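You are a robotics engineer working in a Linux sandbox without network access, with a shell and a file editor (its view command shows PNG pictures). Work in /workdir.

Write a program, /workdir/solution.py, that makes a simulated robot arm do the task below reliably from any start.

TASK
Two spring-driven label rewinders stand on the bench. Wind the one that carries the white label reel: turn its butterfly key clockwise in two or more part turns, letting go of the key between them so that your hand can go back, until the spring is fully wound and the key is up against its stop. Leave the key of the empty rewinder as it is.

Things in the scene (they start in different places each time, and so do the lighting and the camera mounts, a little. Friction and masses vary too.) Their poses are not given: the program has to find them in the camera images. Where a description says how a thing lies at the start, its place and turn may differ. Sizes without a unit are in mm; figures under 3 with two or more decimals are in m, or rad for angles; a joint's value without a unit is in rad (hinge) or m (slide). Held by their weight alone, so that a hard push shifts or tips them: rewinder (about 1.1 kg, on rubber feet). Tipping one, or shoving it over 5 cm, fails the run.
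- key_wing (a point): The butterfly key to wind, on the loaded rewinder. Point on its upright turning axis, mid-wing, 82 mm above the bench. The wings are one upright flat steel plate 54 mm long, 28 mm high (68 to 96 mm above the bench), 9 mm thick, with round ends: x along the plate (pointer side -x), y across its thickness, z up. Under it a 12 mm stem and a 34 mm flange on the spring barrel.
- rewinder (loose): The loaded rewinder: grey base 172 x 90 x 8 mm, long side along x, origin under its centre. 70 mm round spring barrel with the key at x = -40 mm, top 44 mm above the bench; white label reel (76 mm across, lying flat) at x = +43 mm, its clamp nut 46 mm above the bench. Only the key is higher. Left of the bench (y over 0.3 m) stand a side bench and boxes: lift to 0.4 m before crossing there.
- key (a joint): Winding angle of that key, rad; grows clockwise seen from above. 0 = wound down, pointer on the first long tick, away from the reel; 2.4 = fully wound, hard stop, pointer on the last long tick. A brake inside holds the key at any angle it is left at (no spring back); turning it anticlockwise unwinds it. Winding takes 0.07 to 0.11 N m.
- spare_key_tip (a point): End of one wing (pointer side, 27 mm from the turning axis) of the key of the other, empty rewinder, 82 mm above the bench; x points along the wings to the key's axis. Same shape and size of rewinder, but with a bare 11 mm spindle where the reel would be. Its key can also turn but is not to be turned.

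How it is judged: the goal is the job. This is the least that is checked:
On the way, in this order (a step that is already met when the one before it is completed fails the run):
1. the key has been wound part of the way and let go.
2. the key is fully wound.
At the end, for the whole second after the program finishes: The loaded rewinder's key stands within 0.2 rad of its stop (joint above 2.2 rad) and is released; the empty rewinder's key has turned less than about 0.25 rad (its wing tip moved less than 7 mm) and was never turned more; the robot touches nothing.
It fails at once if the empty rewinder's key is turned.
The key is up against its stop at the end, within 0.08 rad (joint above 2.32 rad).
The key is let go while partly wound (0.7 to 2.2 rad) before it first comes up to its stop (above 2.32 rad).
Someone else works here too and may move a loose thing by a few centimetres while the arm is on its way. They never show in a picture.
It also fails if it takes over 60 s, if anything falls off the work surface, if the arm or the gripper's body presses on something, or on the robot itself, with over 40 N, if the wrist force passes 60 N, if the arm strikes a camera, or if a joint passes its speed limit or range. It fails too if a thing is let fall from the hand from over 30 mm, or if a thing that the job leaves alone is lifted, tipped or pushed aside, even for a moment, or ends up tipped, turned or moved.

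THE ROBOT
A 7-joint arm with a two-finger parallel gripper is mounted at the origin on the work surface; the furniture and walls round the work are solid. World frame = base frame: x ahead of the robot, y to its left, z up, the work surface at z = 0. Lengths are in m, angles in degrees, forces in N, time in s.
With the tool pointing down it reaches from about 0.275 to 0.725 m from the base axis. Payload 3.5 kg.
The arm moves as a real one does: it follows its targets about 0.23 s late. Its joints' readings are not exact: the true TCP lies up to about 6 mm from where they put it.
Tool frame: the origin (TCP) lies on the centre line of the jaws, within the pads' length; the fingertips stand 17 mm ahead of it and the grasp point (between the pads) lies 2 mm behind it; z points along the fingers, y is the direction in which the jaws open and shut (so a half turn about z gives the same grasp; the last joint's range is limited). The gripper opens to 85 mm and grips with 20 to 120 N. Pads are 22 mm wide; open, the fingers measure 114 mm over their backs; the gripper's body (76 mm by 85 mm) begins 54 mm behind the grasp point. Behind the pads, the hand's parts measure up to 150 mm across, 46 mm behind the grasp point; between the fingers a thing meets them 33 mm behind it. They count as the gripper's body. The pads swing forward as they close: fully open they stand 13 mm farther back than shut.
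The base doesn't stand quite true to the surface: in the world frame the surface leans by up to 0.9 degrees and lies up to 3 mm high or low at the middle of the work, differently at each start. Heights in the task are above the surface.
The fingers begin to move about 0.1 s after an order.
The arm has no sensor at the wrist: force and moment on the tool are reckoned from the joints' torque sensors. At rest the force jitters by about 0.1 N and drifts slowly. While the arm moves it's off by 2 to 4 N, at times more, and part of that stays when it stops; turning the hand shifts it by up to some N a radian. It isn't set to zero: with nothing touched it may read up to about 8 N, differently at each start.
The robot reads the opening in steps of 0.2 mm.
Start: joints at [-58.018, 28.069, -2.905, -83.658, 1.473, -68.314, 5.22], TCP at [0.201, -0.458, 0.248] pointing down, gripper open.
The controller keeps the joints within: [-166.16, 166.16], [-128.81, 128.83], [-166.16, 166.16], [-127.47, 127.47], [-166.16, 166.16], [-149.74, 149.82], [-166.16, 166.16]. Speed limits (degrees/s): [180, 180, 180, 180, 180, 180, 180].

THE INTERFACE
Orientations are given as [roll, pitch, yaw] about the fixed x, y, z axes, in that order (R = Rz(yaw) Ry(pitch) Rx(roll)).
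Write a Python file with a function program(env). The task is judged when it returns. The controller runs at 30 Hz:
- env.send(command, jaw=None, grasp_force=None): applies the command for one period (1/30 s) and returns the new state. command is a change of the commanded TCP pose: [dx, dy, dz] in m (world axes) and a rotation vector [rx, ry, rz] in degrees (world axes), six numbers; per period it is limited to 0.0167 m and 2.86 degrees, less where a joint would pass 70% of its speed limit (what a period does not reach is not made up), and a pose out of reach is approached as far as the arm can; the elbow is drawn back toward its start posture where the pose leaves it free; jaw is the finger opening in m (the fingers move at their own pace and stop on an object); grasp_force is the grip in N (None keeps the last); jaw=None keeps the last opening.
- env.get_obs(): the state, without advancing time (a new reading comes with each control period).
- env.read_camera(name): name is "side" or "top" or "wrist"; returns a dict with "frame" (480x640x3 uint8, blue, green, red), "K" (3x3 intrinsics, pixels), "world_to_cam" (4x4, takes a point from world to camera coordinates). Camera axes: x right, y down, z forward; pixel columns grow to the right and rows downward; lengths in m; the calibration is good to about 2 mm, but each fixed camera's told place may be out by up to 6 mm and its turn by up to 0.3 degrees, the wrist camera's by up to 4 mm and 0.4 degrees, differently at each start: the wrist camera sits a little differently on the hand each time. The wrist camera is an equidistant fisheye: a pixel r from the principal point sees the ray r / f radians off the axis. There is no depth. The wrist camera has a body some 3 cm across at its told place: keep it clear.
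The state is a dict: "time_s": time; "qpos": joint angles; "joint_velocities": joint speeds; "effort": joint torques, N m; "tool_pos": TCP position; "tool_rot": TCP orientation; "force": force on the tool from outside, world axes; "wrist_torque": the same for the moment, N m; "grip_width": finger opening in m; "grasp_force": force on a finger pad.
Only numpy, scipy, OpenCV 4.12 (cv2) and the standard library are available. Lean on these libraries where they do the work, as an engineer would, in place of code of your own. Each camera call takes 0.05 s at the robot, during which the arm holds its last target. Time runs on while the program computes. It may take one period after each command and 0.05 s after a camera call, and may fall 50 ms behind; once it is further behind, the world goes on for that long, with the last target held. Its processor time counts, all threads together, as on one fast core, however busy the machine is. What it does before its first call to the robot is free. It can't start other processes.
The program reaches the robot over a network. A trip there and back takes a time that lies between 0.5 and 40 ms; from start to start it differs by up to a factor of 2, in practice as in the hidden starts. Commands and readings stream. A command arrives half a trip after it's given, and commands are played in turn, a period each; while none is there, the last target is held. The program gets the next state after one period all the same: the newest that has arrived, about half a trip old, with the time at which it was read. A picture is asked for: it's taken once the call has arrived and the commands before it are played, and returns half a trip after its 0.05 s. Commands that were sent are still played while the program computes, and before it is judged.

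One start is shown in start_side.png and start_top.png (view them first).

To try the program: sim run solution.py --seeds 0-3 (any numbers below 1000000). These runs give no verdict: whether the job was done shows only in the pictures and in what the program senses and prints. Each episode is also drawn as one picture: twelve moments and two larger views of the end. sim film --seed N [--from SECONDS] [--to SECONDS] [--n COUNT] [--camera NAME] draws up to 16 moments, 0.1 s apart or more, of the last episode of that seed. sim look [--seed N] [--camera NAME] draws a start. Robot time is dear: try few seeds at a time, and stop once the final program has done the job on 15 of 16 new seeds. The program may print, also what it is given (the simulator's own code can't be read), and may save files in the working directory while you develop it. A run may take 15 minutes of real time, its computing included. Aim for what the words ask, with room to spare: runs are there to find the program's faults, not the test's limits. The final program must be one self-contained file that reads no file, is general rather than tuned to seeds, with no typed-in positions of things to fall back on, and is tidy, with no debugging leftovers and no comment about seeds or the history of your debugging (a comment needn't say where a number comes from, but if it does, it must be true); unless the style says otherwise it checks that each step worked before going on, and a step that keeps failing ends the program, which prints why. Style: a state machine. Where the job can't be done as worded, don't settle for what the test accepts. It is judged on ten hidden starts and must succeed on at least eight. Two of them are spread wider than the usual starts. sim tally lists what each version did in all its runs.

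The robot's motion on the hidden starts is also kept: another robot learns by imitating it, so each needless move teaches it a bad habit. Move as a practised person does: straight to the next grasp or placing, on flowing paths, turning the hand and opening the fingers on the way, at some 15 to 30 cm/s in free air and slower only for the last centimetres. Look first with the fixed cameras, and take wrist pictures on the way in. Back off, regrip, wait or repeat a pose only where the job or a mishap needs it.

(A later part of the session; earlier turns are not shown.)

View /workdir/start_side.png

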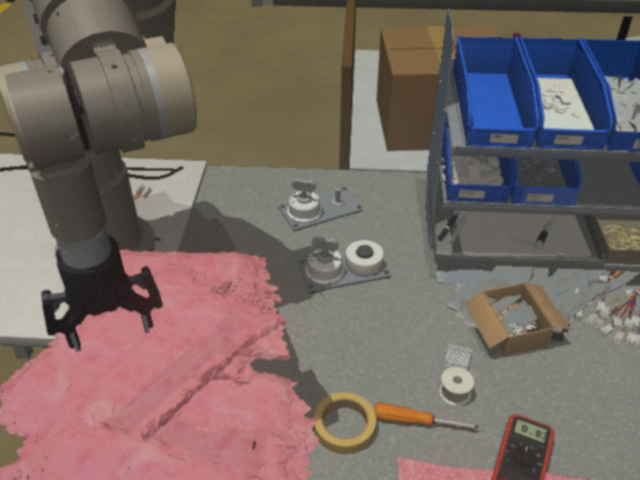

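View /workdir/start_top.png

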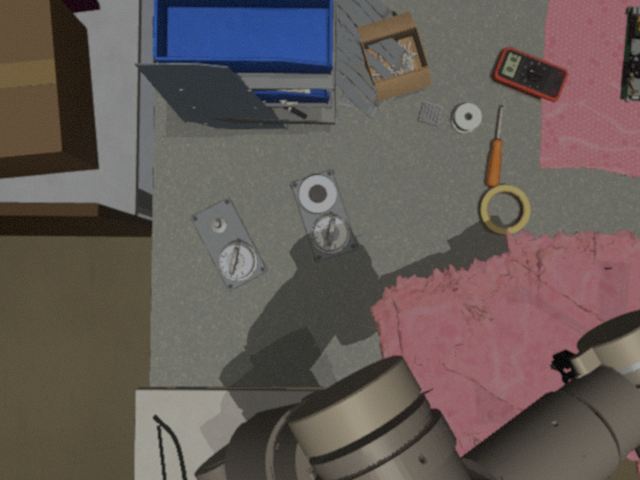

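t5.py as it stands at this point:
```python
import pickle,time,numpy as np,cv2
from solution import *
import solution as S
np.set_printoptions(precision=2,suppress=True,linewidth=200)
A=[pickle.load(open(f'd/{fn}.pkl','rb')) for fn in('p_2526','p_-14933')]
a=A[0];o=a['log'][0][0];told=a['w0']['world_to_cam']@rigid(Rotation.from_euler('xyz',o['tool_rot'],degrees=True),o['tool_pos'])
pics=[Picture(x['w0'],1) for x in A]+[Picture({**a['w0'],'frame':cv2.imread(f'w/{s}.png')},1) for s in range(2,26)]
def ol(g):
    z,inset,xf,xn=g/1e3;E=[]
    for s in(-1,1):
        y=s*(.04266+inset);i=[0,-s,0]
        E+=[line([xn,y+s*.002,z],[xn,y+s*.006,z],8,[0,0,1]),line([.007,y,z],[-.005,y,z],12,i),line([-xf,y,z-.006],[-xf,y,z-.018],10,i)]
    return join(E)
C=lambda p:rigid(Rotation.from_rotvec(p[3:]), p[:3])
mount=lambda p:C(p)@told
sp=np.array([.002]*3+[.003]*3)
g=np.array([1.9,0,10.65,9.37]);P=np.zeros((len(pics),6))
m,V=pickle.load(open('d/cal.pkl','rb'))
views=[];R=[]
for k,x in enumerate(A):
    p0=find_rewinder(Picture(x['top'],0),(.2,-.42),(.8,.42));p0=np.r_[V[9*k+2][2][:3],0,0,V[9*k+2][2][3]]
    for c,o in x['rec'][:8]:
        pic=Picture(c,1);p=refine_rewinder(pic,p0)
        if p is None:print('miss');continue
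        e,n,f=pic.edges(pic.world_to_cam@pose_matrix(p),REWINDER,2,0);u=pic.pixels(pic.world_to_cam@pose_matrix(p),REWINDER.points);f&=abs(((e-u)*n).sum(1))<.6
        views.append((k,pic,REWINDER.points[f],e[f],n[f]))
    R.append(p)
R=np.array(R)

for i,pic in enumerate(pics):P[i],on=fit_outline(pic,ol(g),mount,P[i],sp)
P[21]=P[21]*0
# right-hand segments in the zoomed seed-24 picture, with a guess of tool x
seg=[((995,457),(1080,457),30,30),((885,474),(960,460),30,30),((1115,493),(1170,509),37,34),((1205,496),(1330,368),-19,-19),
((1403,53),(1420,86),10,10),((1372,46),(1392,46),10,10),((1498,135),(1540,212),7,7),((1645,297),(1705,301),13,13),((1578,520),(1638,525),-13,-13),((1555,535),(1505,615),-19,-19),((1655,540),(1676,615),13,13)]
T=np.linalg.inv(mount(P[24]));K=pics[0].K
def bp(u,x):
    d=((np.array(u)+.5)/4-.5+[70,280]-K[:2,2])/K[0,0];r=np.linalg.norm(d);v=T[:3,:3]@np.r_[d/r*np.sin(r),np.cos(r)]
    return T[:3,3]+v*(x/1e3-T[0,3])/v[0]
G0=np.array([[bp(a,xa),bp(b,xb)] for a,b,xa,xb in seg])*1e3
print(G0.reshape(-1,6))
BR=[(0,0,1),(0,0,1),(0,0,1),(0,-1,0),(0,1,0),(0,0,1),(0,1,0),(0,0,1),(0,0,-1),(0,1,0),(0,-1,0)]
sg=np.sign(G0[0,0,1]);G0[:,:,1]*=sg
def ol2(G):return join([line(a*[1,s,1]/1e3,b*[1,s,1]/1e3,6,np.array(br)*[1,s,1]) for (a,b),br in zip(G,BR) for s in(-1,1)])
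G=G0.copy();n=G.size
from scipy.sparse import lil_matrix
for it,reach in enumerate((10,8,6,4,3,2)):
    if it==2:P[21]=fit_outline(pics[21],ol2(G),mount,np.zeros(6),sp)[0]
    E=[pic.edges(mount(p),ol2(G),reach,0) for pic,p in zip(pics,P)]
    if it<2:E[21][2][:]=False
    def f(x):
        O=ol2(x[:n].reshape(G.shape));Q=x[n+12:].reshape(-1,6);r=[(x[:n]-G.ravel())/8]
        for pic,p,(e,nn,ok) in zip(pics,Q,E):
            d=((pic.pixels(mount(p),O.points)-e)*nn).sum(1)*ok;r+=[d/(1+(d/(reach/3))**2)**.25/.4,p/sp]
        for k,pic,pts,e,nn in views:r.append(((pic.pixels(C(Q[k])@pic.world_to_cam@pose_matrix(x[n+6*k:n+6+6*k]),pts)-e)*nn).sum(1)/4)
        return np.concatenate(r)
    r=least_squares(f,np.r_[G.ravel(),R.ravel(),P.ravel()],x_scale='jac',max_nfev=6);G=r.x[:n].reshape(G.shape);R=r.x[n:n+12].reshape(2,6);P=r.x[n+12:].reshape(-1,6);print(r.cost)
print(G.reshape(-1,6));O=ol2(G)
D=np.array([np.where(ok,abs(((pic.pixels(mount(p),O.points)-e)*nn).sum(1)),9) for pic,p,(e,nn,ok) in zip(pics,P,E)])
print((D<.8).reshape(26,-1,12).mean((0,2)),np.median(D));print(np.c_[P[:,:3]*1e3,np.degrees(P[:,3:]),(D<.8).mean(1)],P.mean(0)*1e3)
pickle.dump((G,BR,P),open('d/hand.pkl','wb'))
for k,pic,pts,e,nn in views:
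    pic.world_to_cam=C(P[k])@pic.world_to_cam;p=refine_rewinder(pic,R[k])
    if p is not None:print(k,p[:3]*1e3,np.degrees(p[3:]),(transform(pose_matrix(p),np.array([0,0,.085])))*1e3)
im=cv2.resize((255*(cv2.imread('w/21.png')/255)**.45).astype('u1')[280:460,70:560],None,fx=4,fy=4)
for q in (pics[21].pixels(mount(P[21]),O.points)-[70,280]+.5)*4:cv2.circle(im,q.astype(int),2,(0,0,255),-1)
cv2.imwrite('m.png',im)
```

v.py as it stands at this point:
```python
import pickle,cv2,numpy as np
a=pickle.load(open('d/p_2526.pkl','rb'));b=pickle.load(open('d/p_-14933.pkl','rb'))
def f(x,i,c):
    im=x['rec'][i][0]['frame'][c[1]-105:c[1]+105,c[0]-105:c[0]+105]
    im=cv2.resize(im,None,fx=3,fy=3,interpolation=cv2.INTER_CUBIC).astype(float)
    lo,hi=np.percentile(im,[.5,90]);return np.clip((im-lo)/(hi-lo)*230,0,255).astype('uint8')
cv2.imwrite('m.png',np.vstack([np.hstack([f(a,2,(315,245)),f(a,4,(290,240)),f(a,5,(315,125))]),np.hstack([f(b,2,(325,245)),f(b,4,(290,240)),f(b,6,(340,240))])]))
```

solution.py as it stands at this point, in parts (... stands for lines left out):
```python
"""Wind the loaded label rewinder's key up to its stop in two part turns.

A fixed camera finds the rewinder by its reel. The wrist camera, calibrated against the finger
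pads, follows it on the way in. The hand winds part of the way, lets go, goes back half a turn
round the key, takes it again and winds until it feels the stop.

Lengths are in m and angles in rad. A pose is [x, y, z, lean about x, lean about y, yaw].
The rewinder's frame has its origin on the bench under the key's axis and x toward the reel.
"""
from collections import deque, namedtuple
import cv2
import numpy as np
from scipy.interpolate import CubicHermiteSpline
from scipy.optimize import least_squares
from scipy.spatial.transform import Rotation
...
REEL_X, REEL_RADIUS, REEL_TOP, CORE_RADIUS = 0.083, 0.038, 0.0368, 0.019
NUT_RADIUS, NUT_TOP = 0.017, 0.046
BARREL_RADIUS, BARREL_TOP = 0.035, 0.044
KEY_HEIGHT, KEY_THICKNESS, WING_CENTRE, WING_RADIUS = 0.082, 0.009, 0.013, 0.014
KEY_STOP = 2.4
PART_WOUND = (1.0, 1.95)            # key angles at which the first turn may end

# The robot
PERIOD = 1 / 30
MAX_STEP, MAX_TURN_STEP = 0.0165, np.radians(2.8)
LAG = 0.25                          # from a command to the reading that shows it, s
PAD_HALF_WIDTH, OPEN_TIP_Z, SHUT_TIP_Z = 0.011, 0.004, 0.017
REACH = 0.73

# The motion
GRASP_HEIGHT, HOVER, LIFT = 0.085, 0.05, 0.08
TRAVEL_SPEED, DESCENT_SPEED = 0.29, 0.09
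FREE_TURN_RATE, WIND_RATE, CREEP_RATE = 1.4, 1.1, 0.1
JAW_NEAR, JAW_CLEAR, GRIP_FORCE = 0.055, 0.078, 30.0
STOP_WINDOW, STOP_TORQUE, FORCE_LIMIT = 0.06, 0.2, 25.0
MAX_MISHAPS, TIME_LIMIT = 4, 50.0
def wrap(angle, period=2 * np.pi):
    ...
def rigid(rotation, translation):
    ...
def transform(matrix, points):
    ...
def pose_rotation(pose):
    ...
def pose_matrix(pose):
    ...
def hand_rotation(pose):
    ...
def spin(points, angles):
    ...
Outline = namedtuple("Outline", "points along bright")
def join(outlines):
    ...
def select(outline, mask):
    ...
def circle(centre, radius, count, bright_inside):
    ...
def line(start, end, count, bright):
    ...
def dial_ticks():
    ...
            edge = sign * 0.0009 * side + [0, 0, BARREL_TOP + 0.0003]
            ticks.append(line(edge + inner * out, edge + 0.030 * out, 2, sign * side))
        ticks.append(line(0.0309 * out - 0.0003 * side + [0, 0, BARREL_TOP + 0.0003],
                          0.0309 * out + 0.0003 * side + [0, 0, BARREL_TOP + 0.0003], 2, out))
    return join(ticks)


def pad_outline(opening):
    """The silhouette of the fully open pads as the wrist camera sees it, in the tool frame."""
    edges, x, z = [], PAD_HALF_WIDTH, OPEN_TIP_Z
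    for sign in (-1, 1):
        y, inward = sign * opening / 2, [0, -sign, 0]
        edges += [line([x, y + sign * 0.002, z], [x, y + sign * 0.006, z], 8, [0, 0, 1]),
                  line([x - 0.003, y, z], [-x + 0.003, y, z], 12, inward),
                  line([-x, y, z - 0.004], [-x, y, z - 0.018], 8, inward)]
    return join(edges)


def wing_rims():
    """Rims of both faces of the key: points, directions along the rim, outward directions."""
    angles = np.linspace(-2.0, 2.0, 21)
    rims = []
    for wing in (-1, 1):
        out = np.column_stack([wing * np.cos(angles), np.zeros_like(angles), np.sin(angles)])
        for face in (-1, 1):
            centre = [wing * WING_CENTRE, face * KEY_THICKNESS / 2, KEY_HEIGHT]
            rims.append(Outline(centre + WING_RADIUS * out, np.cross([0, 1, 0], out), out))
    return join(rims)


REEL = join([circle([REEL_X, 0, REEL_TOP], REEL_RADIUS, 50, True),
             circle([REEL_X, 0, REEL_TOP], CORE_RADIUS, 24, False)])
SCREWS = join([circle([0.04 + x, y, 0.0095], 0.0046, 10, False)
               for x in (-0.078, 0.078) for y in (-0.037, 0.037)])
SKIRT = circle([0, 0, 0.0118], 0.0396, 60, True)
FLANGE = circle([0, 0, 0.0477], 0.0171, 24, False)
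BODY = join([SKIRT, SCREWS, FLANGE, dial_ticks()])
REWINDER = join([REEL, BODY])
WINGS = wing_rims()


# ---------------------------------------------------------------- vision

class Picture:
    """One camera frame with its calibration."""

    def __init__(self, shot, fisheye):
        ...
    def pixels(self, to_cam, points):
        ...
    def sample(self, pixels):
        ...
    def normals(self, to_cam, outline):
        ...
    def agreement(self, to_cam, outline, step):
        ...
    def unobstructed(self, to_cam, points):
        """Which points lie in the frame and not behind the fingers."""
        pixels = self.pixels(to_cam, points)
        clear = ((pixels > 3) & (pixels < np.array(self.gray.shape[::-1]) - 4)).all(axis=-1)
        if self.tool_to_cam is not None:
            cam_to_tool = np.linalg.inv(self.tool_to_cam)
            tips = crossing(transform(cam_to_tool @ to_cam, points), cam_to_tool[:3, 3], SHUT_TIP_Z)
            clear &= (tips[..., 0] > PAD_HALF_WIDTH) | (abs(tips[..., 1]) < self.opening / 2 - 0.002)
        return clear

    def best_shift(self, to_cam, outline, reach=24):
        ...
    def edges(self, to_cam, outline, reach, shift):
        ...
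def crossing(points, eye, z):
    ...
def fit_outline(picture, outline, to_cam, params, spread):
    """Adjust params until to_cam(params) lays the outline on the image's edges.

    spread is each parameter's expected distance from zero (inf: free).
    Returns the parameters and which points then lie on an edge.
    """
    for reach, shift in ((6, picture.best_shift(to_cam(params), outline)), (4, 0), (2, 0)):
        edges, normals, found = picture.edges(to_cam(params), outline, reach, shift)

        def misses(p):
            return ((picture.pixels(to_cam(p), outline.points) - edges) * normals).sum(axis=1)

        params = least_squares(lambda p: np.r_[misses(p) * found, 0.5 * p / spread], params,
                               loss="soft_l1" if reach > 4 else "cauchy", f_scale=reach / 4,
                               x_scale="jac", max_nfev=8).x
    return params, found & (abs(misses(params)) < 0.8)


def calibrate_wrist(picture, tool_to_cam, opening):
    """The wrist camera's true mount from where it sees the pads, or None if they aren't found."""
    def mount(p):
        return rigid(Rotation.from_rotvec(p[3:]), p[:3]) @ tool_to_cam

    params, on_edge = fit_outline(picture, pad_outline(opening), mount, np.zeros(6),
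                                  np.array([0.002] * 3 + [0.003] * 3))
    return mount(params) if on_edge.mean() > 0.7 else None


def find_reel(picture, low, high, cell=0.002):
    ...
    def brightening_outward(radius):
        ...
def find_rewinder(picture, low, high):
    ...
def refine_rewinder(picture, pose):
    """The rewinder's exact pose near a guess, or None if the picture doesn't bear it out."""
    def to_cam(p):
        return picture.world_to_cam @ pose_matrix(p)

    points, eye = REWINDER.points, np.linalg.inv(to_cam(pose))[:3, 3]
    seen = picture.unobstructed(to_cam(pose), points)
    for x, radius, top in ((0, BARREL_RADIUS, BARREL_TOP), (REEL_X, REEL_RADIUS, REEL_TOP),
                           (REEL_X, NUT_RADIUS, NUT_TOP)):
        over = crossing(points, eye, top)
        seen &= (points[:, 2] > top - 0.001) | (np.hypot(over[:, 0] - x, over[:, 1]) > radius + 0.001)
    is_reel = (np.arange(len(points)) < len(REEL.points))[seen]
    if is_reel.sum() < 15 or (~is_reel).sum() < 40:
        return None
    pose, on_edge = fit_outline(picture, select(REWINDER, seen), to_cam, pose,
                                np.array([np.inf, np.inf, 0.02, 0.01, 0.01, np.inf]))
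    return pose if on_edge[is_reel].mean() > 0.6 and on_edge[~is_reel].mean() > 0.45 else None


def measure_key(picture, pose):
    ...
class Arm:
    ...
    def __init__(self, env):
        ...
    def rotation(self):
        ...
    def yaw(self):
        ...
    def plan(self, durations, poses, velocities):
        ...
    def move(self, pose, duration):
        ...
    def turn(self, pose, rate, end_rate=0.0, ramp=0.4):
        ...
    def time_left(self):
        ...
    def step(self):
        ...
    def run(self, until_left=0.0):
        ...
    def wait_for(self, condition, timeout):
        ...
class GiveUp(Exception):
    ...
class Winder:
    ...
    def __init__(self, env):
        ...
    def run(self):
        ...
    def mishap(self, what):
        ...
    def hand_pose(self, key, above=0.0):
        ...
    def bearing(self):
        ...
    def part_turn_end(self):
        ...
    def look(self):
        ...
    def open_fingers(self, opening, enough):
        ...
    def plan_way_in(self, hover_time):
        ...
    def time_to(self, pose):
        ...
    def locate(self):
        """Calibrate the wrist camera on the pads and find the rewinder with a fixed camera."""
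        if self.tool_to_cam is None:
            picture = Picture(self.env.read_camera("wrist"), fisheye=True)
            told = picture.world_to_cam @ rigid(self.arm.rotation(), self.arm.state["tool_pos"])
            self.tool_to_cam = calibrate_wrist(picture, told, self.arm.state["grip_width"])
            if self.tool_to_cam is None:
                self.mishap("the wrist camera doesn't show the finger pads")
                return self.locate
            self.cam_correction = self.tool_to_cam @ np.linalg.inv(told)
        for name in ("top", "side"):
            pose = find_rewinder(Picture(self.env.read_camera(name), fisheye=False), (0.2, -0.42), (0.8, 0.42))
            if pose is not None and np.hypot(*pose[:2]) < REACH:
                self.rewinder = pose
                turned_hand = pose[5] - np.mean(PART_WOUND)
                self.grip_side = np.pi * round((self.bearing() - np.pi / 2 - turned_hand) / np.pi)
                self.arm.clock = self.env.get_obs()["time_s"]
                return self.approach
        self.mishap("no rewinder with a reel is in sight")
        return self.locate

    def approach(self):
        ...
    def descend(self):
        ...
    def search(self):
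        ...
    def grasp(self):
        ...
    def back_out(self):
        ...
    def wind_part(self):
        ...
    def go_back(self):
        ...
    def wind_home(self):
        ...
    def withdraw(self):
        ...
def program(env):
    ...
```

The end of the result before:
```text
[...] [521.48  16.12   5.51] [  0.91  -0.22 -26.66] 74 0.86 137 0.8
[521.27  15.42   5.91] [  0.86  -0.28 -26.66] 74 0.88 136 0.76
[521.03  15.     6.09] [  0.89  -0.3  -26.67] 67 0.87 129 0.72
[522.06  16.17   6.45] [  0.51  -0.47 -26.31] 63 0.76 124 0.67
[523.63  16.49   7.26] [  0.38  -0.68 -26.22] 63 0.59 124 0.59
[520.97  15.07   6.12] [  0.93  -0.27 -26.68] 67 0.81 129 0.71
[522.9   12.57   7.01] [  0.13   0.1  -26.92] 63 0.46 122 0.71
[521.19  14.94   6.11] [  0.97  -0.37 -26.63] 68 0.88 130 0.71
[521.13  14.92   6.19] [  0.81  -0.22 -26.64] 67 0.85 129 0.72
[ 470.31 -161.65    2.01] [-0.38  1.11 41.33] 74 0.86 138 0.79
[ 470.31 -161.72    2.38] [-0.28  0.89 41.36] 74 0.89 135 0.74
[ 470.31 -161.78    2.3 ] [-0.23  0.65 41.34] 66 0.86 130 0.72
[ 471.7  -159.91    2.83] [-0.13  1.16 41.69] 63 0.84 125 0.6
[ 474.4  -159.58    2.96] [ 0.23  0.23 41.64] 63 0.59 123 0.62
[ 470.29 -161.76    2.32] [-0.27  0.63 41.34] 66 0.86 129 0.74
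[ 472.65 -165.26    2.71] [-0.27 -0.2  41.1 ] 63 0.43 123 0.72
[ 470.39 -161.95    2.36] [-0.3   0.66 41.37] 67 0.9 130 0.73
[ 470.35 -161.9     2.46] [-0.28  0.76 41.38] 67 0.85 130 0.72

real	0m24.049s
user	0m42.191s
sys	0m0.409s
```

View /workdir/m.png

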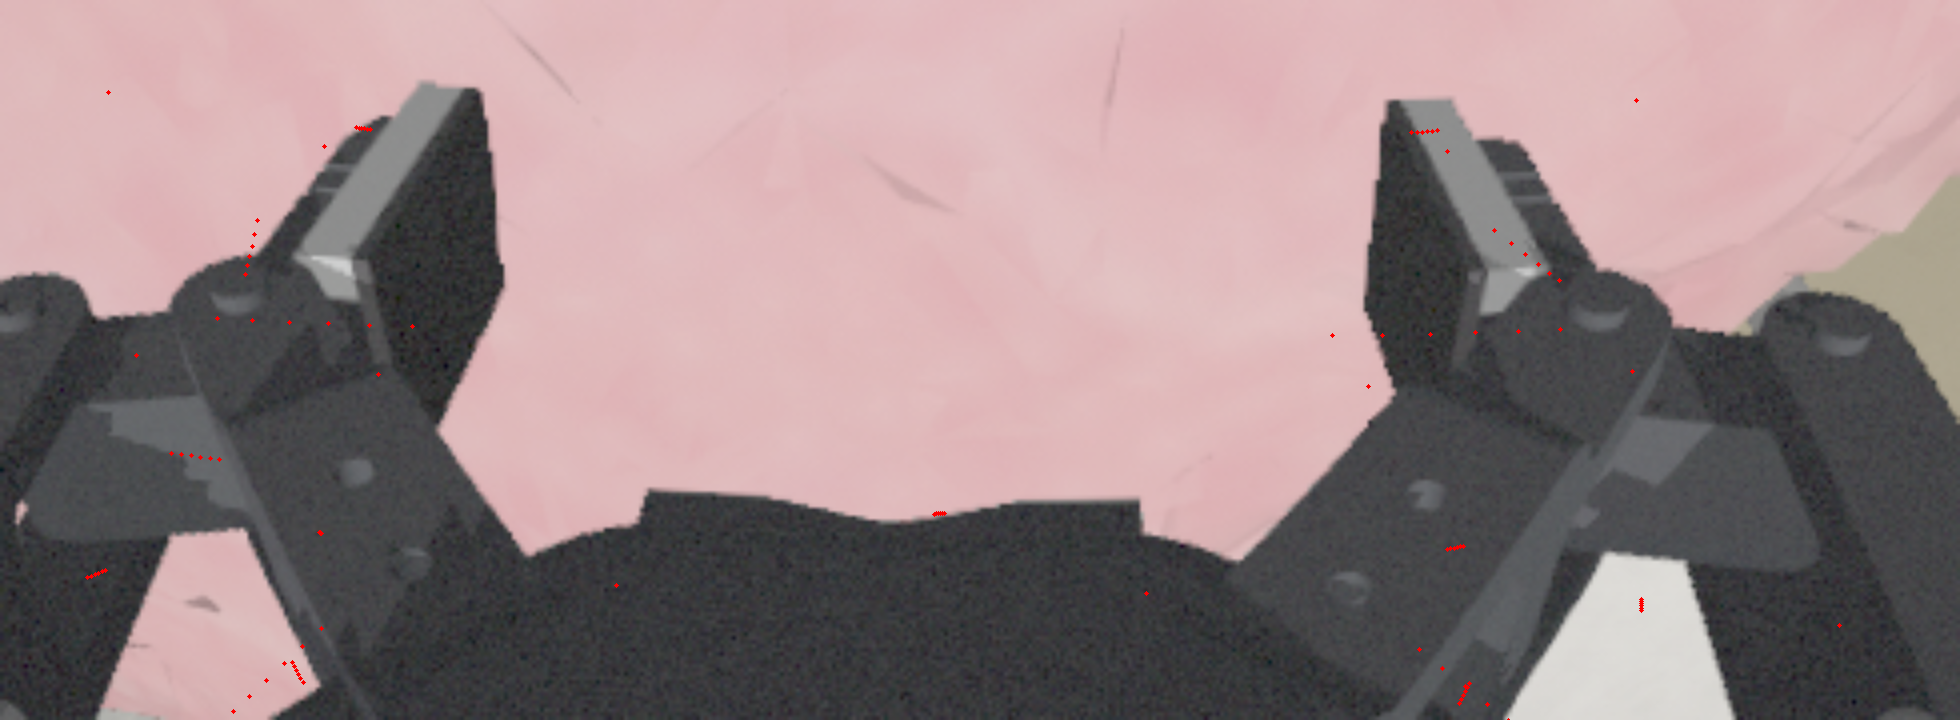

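```bash
cd /workdir; python3 - <<'E'
s=open('t5.py').read()
s=s.replace("G=G0.copy();n=G.size\n",'''eye=T[:3,3]*1e3
for j in range(len(G0)):
    best=[]
    for ka in np.arange(.6,1.6,.03):
      for kb in ka*np.array([.9,.95,1,1.05,1.1]):
        a,b=eye+(G0[j,0]-eye)*ka,eye+(G0[j,1]-eye)*kb
        O=join([line(a*[1,s,1]/1e3,b*[1,s,1]/1e3,6,np.array(BR[j])*[1,s,1]) for s in(-1,1)]);sc=0
        for i in(0,1,2,3,5,6,8,10,15,17,24):
            u,nn=pics[i].normals(mount(P[i]),O);d=pics[i].sample((u+1.5*nn)[None])-pics[i].sample((u-1.5*nn)[None]);sc+=d.mean()
        best.append((sc,ka,kb,a,b))
    sc,ka,kb,a,b=max(best,key=lambda t:t[0]);G0[j]=a,b;print(j,sc/11,ka,kb,a,b)
G=G0.copy();n=G.size
U=G0[:,1]-G0[:,0];U/=np.linalg.norm(U,axis=1)[:,None]
''').replace("(10,8,6,4,3,2)","(3,3,3,2,2)").replace("r=[(x[:n]-G.ravel())/8]","dG=x[:n].reshape(G.shape)-G0;r=[dG.ravel()/2,(dG*U[:,None]).sum(-1).ravel()/.3]").replace("max_nfev=6","max_nfev=10")
open('t5.py','w').write(s)
s=open('solution.py').read()
s=s.replace("abs(misses(params)) < 0.8","abs(misses(params)) < 1.0").replace("on_edge[is_reel].mean() > 0.6 and on_edge[~is_reel].mean() > 0.45","on_edge[is_reel].mean() > 0.4 and on_edge[~is_reel].mean() > 0.45")
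open('solution.py','w').write(s)
E
time python3 t5.py
```

View /workdir/m.png

```text
[[ 30.     9.19 -79.54  30.    12.83 -79.61]
 [ 30.     4.52 -80.68  30.     7.69 -79.73]
 [ 37.    13.33 -89.37  34.    15.69 -87.22]
 [-19.    27.96 -31.15 -19.    42.71 -13.55]
 [ 10.    49.66  -1.37  10.    49.49  -8.4 ]
 [ 10.    46.92   0.4   10.    48.95   0.25]
 [  7.    56.24 -13.16   7.    55.77 -26.7 ]
 [ 13.    55.66 -48.09  13.    60.05 -49.37]
 [-13.    57.39 -44.29 -13.    62.37 -45.87]
 [-19.    58.03 -39.99 -19.    50.87 -48.68]
 [ 13.    46.96 -71.97  13.    46.01 -78.01]]
0 103.14248 1.5900000000000007 1.5900000000000007 [  4.03   9.36 -50.7 ] [  4.03  15.16 -50.82]
1 103.73914 1.560000000000001 1.560000000000001 [  5.35   2.07 -53.95] [  5.35   7.01 -52.47]
2 65.19307 1.5900000000000007 1.6695000000000009 [ 15.16  15.95 -66.34] [  7.21  20.24 -59.63]
3 84.75072 0.63 0.63 [ 15.41  20.91 -67.13] [ 15.41  30.2  -56.05]
4 62.29264 0.9600000000000003 0.9600000000000003 [12.56 48.03 -6.45] [ 12.56  47.86 -13.2 ]
5 71.378525 1.0800000000000005 1.0260000000000005 [ 4.88 49.96 10.7 ] [ 8.34 49.99  3.6 ]
6 97.0127 1.0200000000000005 0.9690000000000004 [  5.66  57.19 -10.86] [  9.08  54.32 -29.86]
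7 59.01725 1.1400000000000006 1.2540000000000007 [  4.46  62.21 -36.84] [ -2.5   73.04 -29.29]
8 106.33103 1.0200000000000005 0.9690000000000004 [-14.74  58.36 -42.61] [-10.3   60.71 -48.43]
9 115.61657 0.9000000000000002 0.9000000000000002 [ -9.7   53.12 -48.83] [ -9.7   46.67 -56.65]
10 118.4717 1.4100000000000006 1.4100000000000006 [-12.01  62.57 -48.83] [-12.01  61.23 -57.35]
556.5384925278383
929.8087736459801
1125.1313312679083
720.2211199012619
639.5263742209563
[[  8.07   9.3  -54.1    7.75  15.11 -53.77]
 [  8.12   2.59 -55.66   7.97   7.53 -54.18]
 [ 15.45  11.8  -63.31   7.58  17.31 -57.31]
 [ 15.71  20.48 -66.78  16.05  29.96 -55.85]
 [  9.08  51.25  -6.42  11.91  50.72 -13.19]
 [  5.01  46.88  10.74   8.77  47.87   3.8 ]
 [  6.1   56.86 -10.73   6.05  57.15 -30.81]
 [  5.7   63.41 -37.46  -0.85  75.94 -32.01]
 [-12.5   54.08 -42.68  -8.61  57.91 -48.3 ]
 [-13.13  52.43 -48.27 -13.61  45.83 -55.96]
 [-13.05  62.87 -48.88 -13.07  61.76 -57.43]]
[0.96 0.92 0.45 0.83 0.33 0.89 0.77 0.52 0.6  0.94 0.93] 0.18199063610412664
[[ 1.94  2.01  0.13 -0.04 -0.26 -0.22  0.75]
 [-2.82  1.26  0.43 -0.02  0.04 -0.2   0.74]
 [ 0.3   2.41  2.05 -0.04  0.18  0.15  0.77]
 [ 0.41 -0.44 -0.94 -0.16 -0.06 -0.1   0.76]
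 [-0.09 -2.3   3.62 -0.16  0.08 -0.22  0.74]
 [ 1.22 -3.45  1.56  0.04 -0.02  0.12  0.7 ]
 [ 1.39  0.36 -2.1  -0.1  -0.01 -0.1   0.73]
 [-1.66 -0.5  -0.09 -0.24  0.23 -0.19  0.78]
 [-1.66  0.75  0.1  -0.03  0.2   0.21  0.76]
 [ 1.38  0.33 -0.4   0.1   0.15 -0.02  0.75]
 [-2.39  1.46  3.15  0.03 -0.06 -0.21  0.72]
 [ 0.34  2.2   2.87 -0.08  0.36  0.03  0.73]
 [ 0.17 -0.91 -2.17  0.03 -0.12  0.01  0.73]
 [ 1.59  0.78 -1.2   0.21  0.27  0.11  0.73]
 [ 1.3   1.75  0.39  0.08 -0.08 -0.05  0.76]
 [-3.41 -0.96 -1.8  -0.27 -0.05 -0.04  0.73]
 [-0.93  2.03 -0.76 -0.13  0.17  0.07  0.76]
 [-0.82 -2.06 -2.38 -0.1   0.17  0.23  0.78]
 [ 0.85  2.7  -1.4  -0.01  0.01  0.18  0.75]
 [-1.72  1.31  0.77  0.28 -0.02  0.23  0.7 ]
 [ 0.32 -0.62 -0.82 -0.21 -0.01 -0.11  0.76]
 [-0.44 -1.3  -0.57 -0.05  0.27  0.01  0.63]
 [ 0.14  1.09  2.23  0.14  0.14 -0.22  0.76]
 [ 0.31  0.94 -2.15 -0.21  0.07  0.08  0.73]
 [-3.   -3.25  1.    0.21 -0.02 -0.21  0.7 ]
 [-2.22  2.01  0.6   0.24 -0.11 -0.24  0.78]] [-0.37  0.29  0.08 -0.34  1.01 -0.46]
0 [523.53  15.25   4.81] [  0.7   -0.16 -26.81] [523.29  14.21  89.8 ]
0 [523.38  14.84   5.37] [  0.58  -0.15 -26.79] [523.15  13.99  90.37]
0 [523.27  14.65   5.5 ] [  0.59  -0.2  -26.79] [522.98  13.78  90.5 ]
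0 [523.4   14.35   5.9 ] [  0.4   -0.19 -26.44] [523.12  13.75  90.89]
0 [523.29  14.28   6.68] [  0.55  -0.42 -26.36] [522.66  13.47  91.68]
0 [523.24  14.73   5.51] [  0.62  -0.2  -26.82] [522.94  13.8   90.51]
0 [523.16  14.94   6.62] [  0.11  -0.14 -27.23] [522.95  14.78  91.62]
0 [523.4   14.57   5.6 ] [  0.66  -0.23 -26.74] [523.06  13.59  90.59]
1 [ 473.23 -162.6     1.9 ] [-0.34  1.05 41.13] [ 474.79 -162.1    86.88]
1 [ 473.2  -162.73    2.2 ] [-0.29  0.8  41.15] [ 474.39 -162.3    87.19]
1 [ 473.21 -162.74    2.12] [-0.15  0.52 41.15] [ 473.98 -162.53   87.12]
1 [ 473.19 -162.67    2.64] [-0.17  0.82 41.47] [ 474.41 -162.43   87.63]
1 [ 473.38 -162.46    2.84] [ 0.37  0.3  41.45] [ 473.83 -163.01   87.84]
1 [ 473.14 -162.75    2.29] [-0.28  0.59 41.14] [ 474.02 -162.33   87.29]
1 [ 473.58 -162.42    2.73] [-0.27 -0.19 40.91] [ 473.3  -162.02   87.73]
1 [ 473.24 -162.86    2.24] [-0.2   0.59 41.15] [ 474.11 -162.56   87.23]

real	0m51.067s
user	1m26.316s
sys	0m0.560s
```

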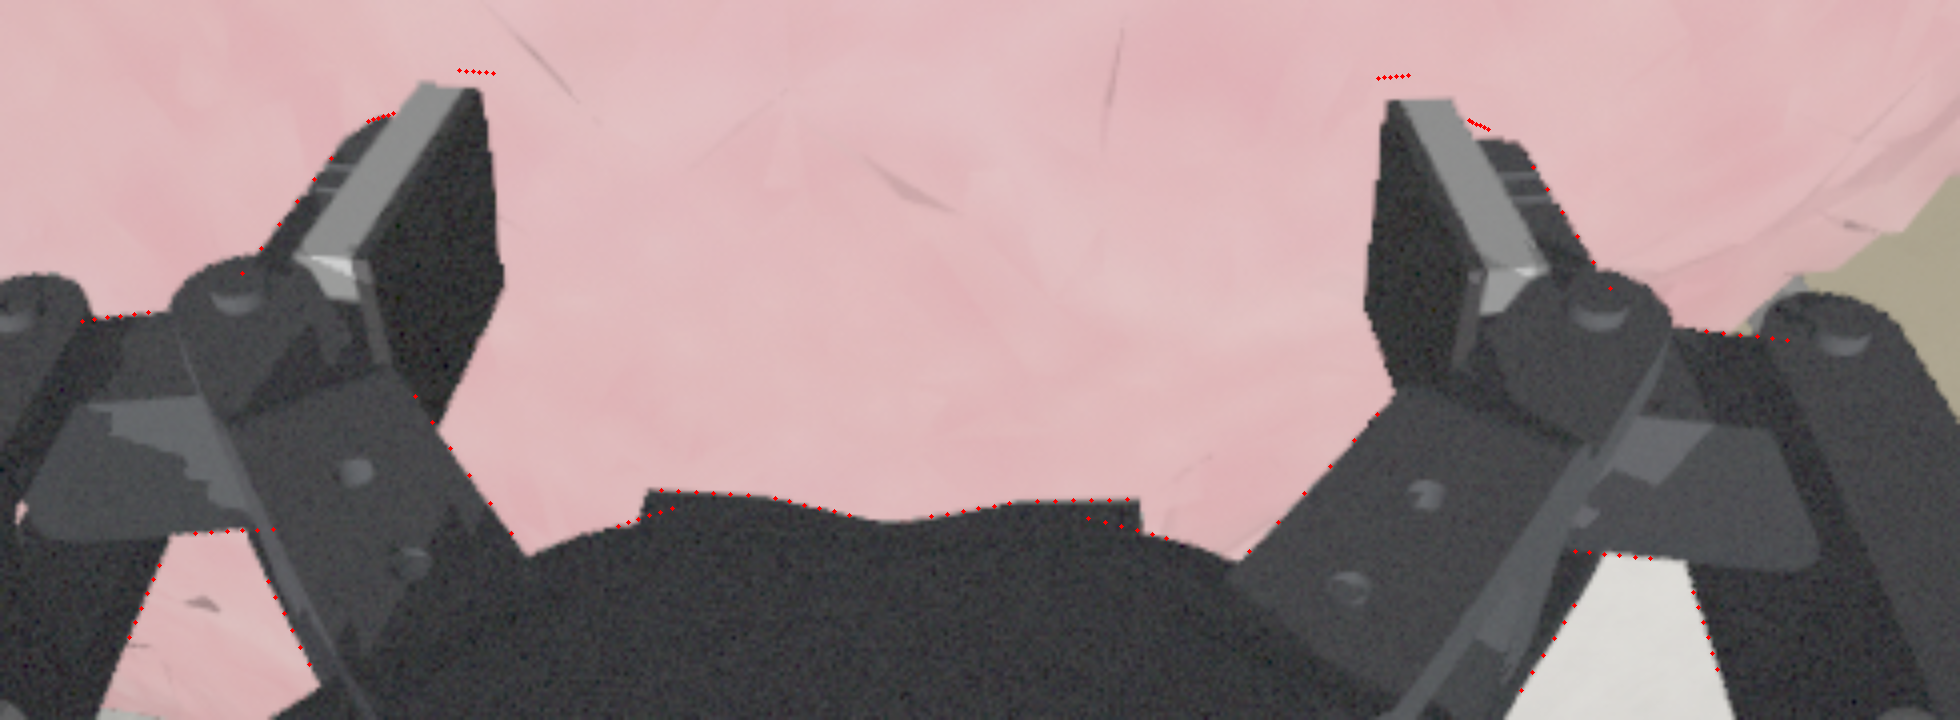

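```bash
cd /workdir; python3 - <<'E'
s=open('t5.py').read()
a=s.index("eye=T[:3,3]*1e3");b=s.index("G=G0.copy();n=G.size")
s=s[:a]+'''G1,BR,P=pickle.load(open('d/hand.pkl','rb'))
keep={0:(0,.9),1:(0,1),3:(0.05,.75),6:(0.05,.7),7:(0.05,.6),8:(.45,1),9:(0,1),10:(0,1)}
G0=np.array([[G1[j,0]+t*(G1[j,1]-G1[j,0]) for t in ts] for j,ts in keep.items()]);BR=[BR[j] for j in keep]
'''+s[b:]
s=s.replace("if it<2:E[21][2][:]=False","").replace("if it==2:P[21]","if 0:P[21]").replace("open('d/hand.pkl','wb')","open('d/hand2.pkl','wb')").replace("(3,3,3,2,2)","(3,2,2)").replace("dG.ravel()/2","dG.ravel()/5").replace("/.3]","/.1]")
open('t6.py','w').write(s)
E
python3 t6.py | tail -n +12
```

```text
311.43683921914925
314.3359925269445
352.3220311219758
[[  9.18   9.42 -55.28   8.81  14.64 -54.91]
 [  8.87   2.82 -56.37   9.05   7.87 -55.21]
 [ 16.4   21.13 -66.4   16.32  27.67 -58.67]
 [  6.16  56.81 -11.73   6.03  57.   -24.79]
 [  5.88  64.84 -38.44   3.68  73.59 -38.02]
 [ -9.06  52.78 -46.11  -7.45  55.81 -48.93]
 [-13.03  52.43 -48.27 -13.16  45.83 -55.98]
 [-12.57  62.51 -48.83 -12.66  61.44 -57.39]]
[0.93 0.9  0.91 0.92 0.52 0.54 0.94 0.91] 0.122296345758408
[[ 2.06  1.82  0.05 -0.08 -0.29 -0.21  0.88]
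 [-2.63  1.09  0.42 -0.09 -0.01 -0.17  0.83]
 [ 0.51  2.3   1.94 -0.04  0.09  0.14  0.85]
 [ 0.55 -0.41 -1.11 -0.08 -0.1  -0.07  0.83]
 [ 0.04 -2.25  3.4  -0.08  0.03 -0.23  0.85]
 [ 1.22 -3.46  1.4   0.06  0.02  0.16  0.81]
 [ 1.47  0.34 -2.19 -0.06 -0.06 -0.15  0.84]
 [-1.46 -0.55 -0.21 -0.22  0.15 -0.2   0.81]
 [-1.55  0.69 -0.01 -0.02  0.18  0.23  0.81]
 [ 1.5   0.42 -0.61  0.23  0.1  -0.03  0.76]
 [-2.07  1.37  3.03  0.04 -0.15 -0.15  0.8 ]
 [ 0.51  2.18  2.75 -0.04  0.32  0.08  0.84]
 [ 0.3  -1.14 -2.16 -0.07 -0.16  0.01  0.81]
 [ 1.73  0.6  -1.23  0.16  0.19  0.07  0.8 ]
 [ 1.38  1.63  0.29  0.07 -0.1  -0.02  0.8 ]
 [-3.13 -1.   -1.92 -0.24 -0.14 -0.02  0.81]
 [-0.66  1.99 -0.87 -0.09  0.05  0.07  0.8 ]
 [-0.76 -1.87 -2.63  0.07  0.16  0.23  0.82]
 [ 0.91  2.52 -1.47 -0.03 -0.02  0.16  0.81]
 [-1.48  1.06  0.71  0.19 -0.11  0.24  0.84]
 [ 0.46 -0.57 -0.92 -0.15 -0.07 -0.12  0.84]
 [-0.34 -1.24 -0.75  0.04  0.25  0.01  0.81]
 [ 0.31  1.09  2.09  0.18  0.08 -0.2   0.84]
 [ 0.32  0.91 -2.24 -0.18  0.11  0.13  0.75]
 [-2.71 -3.48  1.    0.09 -0.13 -0.2   0.81]
 [-1.92  1.73  0.6   0.12 -0.22 -0.21  0.82]] [-0.21  0.22 -0.02 -0.13  0.1  -0.31]
0 [523.53  15.05   4.91] [  0.53  -0.14 -26.8 ] [523.33  14.26  89.91]
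0 [523.38  14.79   5.34] [  0.55  -0.14 -26.78] [523.17  13.98  90.34]
0 [523.25  14.61   5.46] [  0.55  -0.21 -26.77] [522.93  13.8   90.45]
0 [523.33  14.34   5.88] [  0.36  -0.13 -26.43] [523.14  13.81  90.87]
0 [523.24  14.29   6.64] [  0.52  -0.37 -26.37] [522.69  13.52  91.63]
0 [523.19  14.66   5.43] [  0.55  -0.21 -26.78] [522.88  13.85  90.42]
0 [523.21  14.87   6.64] [  0.04  -0.12 -27.12] [523.03  14.8   91.64]
0 [523.42  14.54   5.39] [  0.59  -0.34 -26.72] [522.92  13.67  90.38]
1 [ 473.49 -162.47    1.81] [-0.27  0.94 41.19] [ 474.88 -162.07   86.8 ]
1 [ 473.34 -162.59    2.24] [-0.19  0.75 41.2 ] [ 474.45 -162.31   87.24]
1 [ 473.27 -162.65    2.19] [-0.15  0.54 41.17] [ 474.07 -162.42   87.18]
1 [ 473.26 -162.68    2.72] [-0.2   0.88 41.54] [ 474.57 -162.38   87.71]
1 [ 473.51 -162.55    2.95] [ 0.2   0.28 41.52] [ 473.93 -162.85   87.94]
1 [ 473.21 -162.66    2.29] [-0.25  0.56 41.19] [ 474.05 -162.29   87.28]
1 [ 473.52 -162.34    2.64] [-0.21 -0.17 40.99] [ 473.26 -162.03   87.64]
1 [ 473.33 -162.85    2.38] [-0.3   0.56 41.21] [ 474.15 -162.41   87.37]
```

```bash
cd /workdir; python3 - <<'E'
s=open('solution.py').read()
a=s.index("def pad_outline");b=s.index("def wing_rims")
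s=s[:a]+'''def hand_silhouette():
    """Rigid edges of the fully open hand as the wrist camera sees them, in the tool frame (mm)."""
    edges = [((9.2, 9.4, -55.3), (8.8, 14.6, -54.9), (0, 0, 1)),            # palm
             ((8.9, 2.8, -56.4), (9.1, 7.9, -55.2), (0, 0, 1)),
             ((16.4, 21.1, -66.4), (16.3, 27.7, -58.7), (0, -1, 0)),        # inner link
             ((-13.0, 52.4, -48.3), (-13.2, 45.8, -56.0), (0, 1, 0)),
             ((-12.6, 62.5, -48.8), (-12.7, 61.4, -57.4), (0, -1, 0)),      # outer link
             ((6.2, 56.8, -11.7), (6.0, 57.0, -24.8), (0, 1, 0))]           # back of the finger
    return join([line(mirror * start / 1000, mirror * end / 1000, 8, mirror * bright)
                 for start, end, bright in edges for mirror in np.array([[1, 1, 1], [1, -1, 1]])])


'''+s[b:]
s=s.replace("WINGS = wing_rims()","WINGS = wing_rims()\nHAND = hand_silhouette()").replace("pad_outline(opening)","HAND").replace("tool_to_cam, opening):","tool_to_cam):").replace('told, self.arm.state["grip_width"])','told)')
s=s.replace("from where it sees the pads, or None if they aren't found","from where it sees the open hand, or None if that isn't found").replace("on the pads and find","on the hand and find").replace("show the finger pads","show the hand").replace("calibrated against the finger\npads,","calibrated against the hand's\noutline,")
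s=s.replace("PAD_HALF_WIDTH, OPEN_TIP_Z, SHUT_TIP_Z = 0.011, 0.004, 0.017","PAD_HALF_WIDTH, TIP_Z = 0.011, 0.017").replace("SHUT_TIP_Z","TIP_Z").replace("on_edge.mean() > 0.7","on_edge.mean() > 0.65")
open('solution.py','w').write(s)
E
cat > t7.py <<'E'
import pickle,numpy as np,cv2,solution as S
from solution import *
np.set_printoptions(precision=2,suppress=True,linewidth=200)
a=pickle.load(open('d/p_2526.pkl','rb'));o=a['log'][0][0];told=a['w0']['world_to_cam']@rigid(Rotation.from_euler('xyz',o['tool_rot'],degrees=True),o['tool_pos'])
P=pickle.load(open('d/hand2.pkl','rb'))[2];fo=S.fit_outline
def f(*a):
    p,on=fo(*a);print(s,on.mean().round(2),end=' ');return p,on
S.fit_outline=f
for s in range(2,26):
    M=calibrate_wrist(Picture({**a['w0'],'frame':cv2.imread(f'w/{s}.png')},1),told);p=P[s]
    print((np.linalg.inv(M)@rigid(Rotation.from_rotvec(p[3:]),p[:3])@told)[:3,3]*1e3)
E
python3 t7.py
cat > tail.py <<'E'


import pickle as _pk, time as _tm
_program=program
def program(env):
    L=dict(obs=[],cams=[],ev=[]);np.set_printoptions(precision=1,suppress=True,linewidth=200)
    class P:
        def get_obs(s):return env.get_obs()
        def send(s,c,**k):
            o=env.send(c,**k);L['obs'].append((o,W[0].arm.pose.copy(),W[0].arm.trim.copy()));return o
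        def read_camera(s,n):
            c=env.read_camera(n);L['cams'].append((n,c,env.get_obs()));return c
    W=[];init=Winder.__init__
    def i2(s,e):W.append(s);init(s,e)
    Winder.__init__=i2
    def hook(n):
        f=getattr(Winder,n)
        def g(s,*a):
            t=s.arm.state['time_s']
            if n!='look':L['ev'].append((t,n))
            r=f(s,*a)
            if n in('look','locate') and s.rewinder is not None:
                L['ev'].append((t,n+'=',r if n=='look' else 0,s.rewinder.copy(),s.key,s.tool_to_cam,s.cam_correction,len(L['cams'])-1))
                print(f"{t:5.2f}-{s.arm.state['time_s']:5.2f} {L['ev'][-2][1][:8] if n=='look' else '':8} {r if n=='look' else ''}",s.hand_pose(0)[:3]*1e3,np.degrees(s.rewinder[3:]),f'key {s.key:.3f}','tcp',s.arm.state['tool_pos']*1e3)
            return r
        setattr(Winder,n,g)
    for n in 'look locate approach descend search grasp back_out wind_part go_back wind_home withdraw'.split():
        if hasattr(Winder,n):hook(n)
    if 'tweak' in globals():tweak()
    try:_program(P())
    finally:
        name='d/r_%d.pkl'%(L['cams'][0][1]['frame'].sum()%100000);print(name,[(round(e[0],1),e[1]) for e in L['ev'] if len(e)==2])
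        _pk.dump(L,open(name,'wb'))
E
cat solution.py tail.py > dbg.py; sim run dbg.py --seeds 0-2
```

```text
2 0.97 [-0.09  0.    0.04]
3 0.91 [ 0.02 -0.02  0.02]
4 0.94 [ 0.   -0.02  0.01]
5 0.99 [0.06 0.02 0.01]
6 0.93 [-0.02 -0.04  0.06]
7 0.91 [0.01 0.01 0.04]
8 0.97 [0.02 0.03 0.03]
9 0.93 [0.02 0.   0.04]
10 0.53 seed 0: ran (15.22 s)
  peaks (forces smoothed over 0.04 s; joint_speed as a share of its limit): {'wrist_N': 9.34, 'joint_speed': 0.4}
  printed:
     0.00- 0.00           [523.4  16.4  85. ] [  0.   0. -26.] key 0.000 tcp [ 201.8 -457.5  248. ]
     2.28- 2.39 approach True [524.2  13.3  91.1] [  0.2   0.  -25.9] key 0.487 tcp [ 435.5 -112.3  205. ]
     2.89- 3.01 look=    True [523.5  13.8  90.9] [  0.5  -0.  -26.5] key 0.475 tcp [505.6 -11.1 169.9]
     3.44- 3.56 descend  True [523.   14.1  90.4] [  0.4  -0.3 -26.6] key 0.437 tcp [523.6  13.1 127.9]
     4.12- 4.23 grasp    True [522.6  14.1  90.3] [  0.3  -0.5 -26.6] key 0.462 tcp [522.7  14.1  90.5]
     9.10- 9.22 grasp    True [521.9  14.6  91.3] [ -0.1  -0.2 -27.2] key 1.387 tcp [522.6  13.9  90.4]
    13.72-13.89 withdraw True [520.2  14.1  90.8] [  0.8  -0.3 -33.2] key 2.350 tcp [522.2  14.4 168.1]
    key at 2.35 rad True
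    d/r_7350.pkl [(0.0, 'locate'), (0.0, 'approach'), (3.0, 'descend'), (4.1, 'grasp'), (4.7, 'wind_part'), (6.1, 'go_back'), (9.1, 'grasp'), (9.7, 'wind_home'), (12.7, 'withdraw')]
seed 1: ran (14.77 s)
  peaks (forces smoothed over 0.04 s; joint_speed as a share of its limit): {'wrist_N': 9.5, 'joint_speed': 0.4}
  printed:
     0.00- 0.00           [ 468.3 -153.7   85. ] [ 0.  0. 44.] key 0.000 tcp [ 201.6 -457.6  248. ]
     1.46- 1.59 approach True [ 473.5 -164.    86.9] [ 0.3 -0.2 41.3] key -0.013 tcp [ 351.  -288.9  210.6]
     2.06- 2.18 look=    True [ 474.2 -162.6   87.7] [-0.2  0.5 41.3] key 0.012 tcp [ 442.7 -190.1  171.2]
     2.58- 2.71 descend  True [ 474.1 -162.2   87.1] [-0.2  0.7 41.2] key -0.000 tcp [ 473.1 -163.1  126.6]
     3.27- 3.41 grasp    True [ 473.7 -162.5   87. ] [-0.   0.5 41.2] key -0.000 tcp [ 471.8 -161.3   87.2]
     9.14- 9.27 grasp    True [ 473.3 -161.6   87.6] [-0.1  0.4 40.1] key 1.875 tcp [ 473.7 -162.5   87.1]
    13.30-13.43 withdraw True [ 473.5 -162.6   87. ] [ 0.   0.3 38.2] key 2.425 tcp [ 474.3 -161.7  160.1]
    key at 2.42 rad True
    d/r_54818.pkl [(0.0, 'locate'), (0.0, 'approach'), (2.2, 'descend'), (3.3, 'grasp'), (3.9, 'wind_part'), (6.2, 'go_back'), (9.1, 'grasp'), (9.7, 'wind_home'), (12.3, 'withdraw')]
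seed 2: ran (16.16 s)
  peaks (forces smoothed over 0.04 s; joint_speed as a share of its limit): {'wrist_N': 15.08, 'joint_speed': 0.41}; upsets: ['rewinder was moved 19 mm at 3.3 s']
  printed:
     0.00- 0.00           [521.4 156.4  85. ] [  0.   0. -26.] key 0.000 tcp [ 201.4 -456.8  244.1]
     2.88- 3.03 approach False [521.4 156.4  85. ] [  0.   0. -26.] key 0.000 tcp [461.2  40.9 203.6]
     3.50- 3.62 look=    True [536.4 143.2  88.8] [  0.8  -0.3 -26.3] key 0.325 tcp [508.9 132.7 167.1]
     4.29- 4.41 descend  True [536.1 142.5  88.8] [  1.   -0.3 -26.4] key 0.337 tcp [537.1 143.  128.9]
     5.01- 5.12 grasp    True [535.7 142.7  88.6] [  0.7  -0.5 -26.3] key 0.312 tcp [535.6 142.1  90.7]
    10.06-10.18 grasp    True [536.  143.9  90.2] [ -0.3  -0.3 -26.9] key 1.325 tcp [536.1 142.8  89.4]
    14.71-14.82 withdraw True [534.3 143.2  89.9] [  0.5   0.  -27. ] key 2.387 tcp [537.7 143.8 162.8]
    key at 2.39 rad True
    d/r_47703.pkl [(0.0, 'locate'), (0.0, 'approach'), (3.6, 'descend'), (5.0, 'grasp'), (5.6, 'wind_part'), (7.1, 'go_back'), (10.1, 'grasp'), (10.6, 'wind_home'), (13.7, 'withdraw')]
seed 0 drawn, picture: /workdir/pics/film_7_0.png
seed 1 drawn, picture: /workdir/pics/film_7_1.png
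seed 2 drawn, picture: /workdir/pics/film_7_2.png
3 run
Traceback (most recent call last):
ValueError: not enough values to unpack (expected 2, got 0)

During handling of the above exception, another exception occurred:

Traceback (most recent call last):
  File "/workdir/t7.py", line 11, in <module>
    print((np.linalg.inv(M)@rigid(Rotation.from_rotvec(p[3:]),p[:3])@told)[:3,3]*1e3)
           ~~~~~~~~~~~~~^^^
numpy.linalg.LinAlgError: 0-dimensional array given. Array must be at least two-dimensional
```

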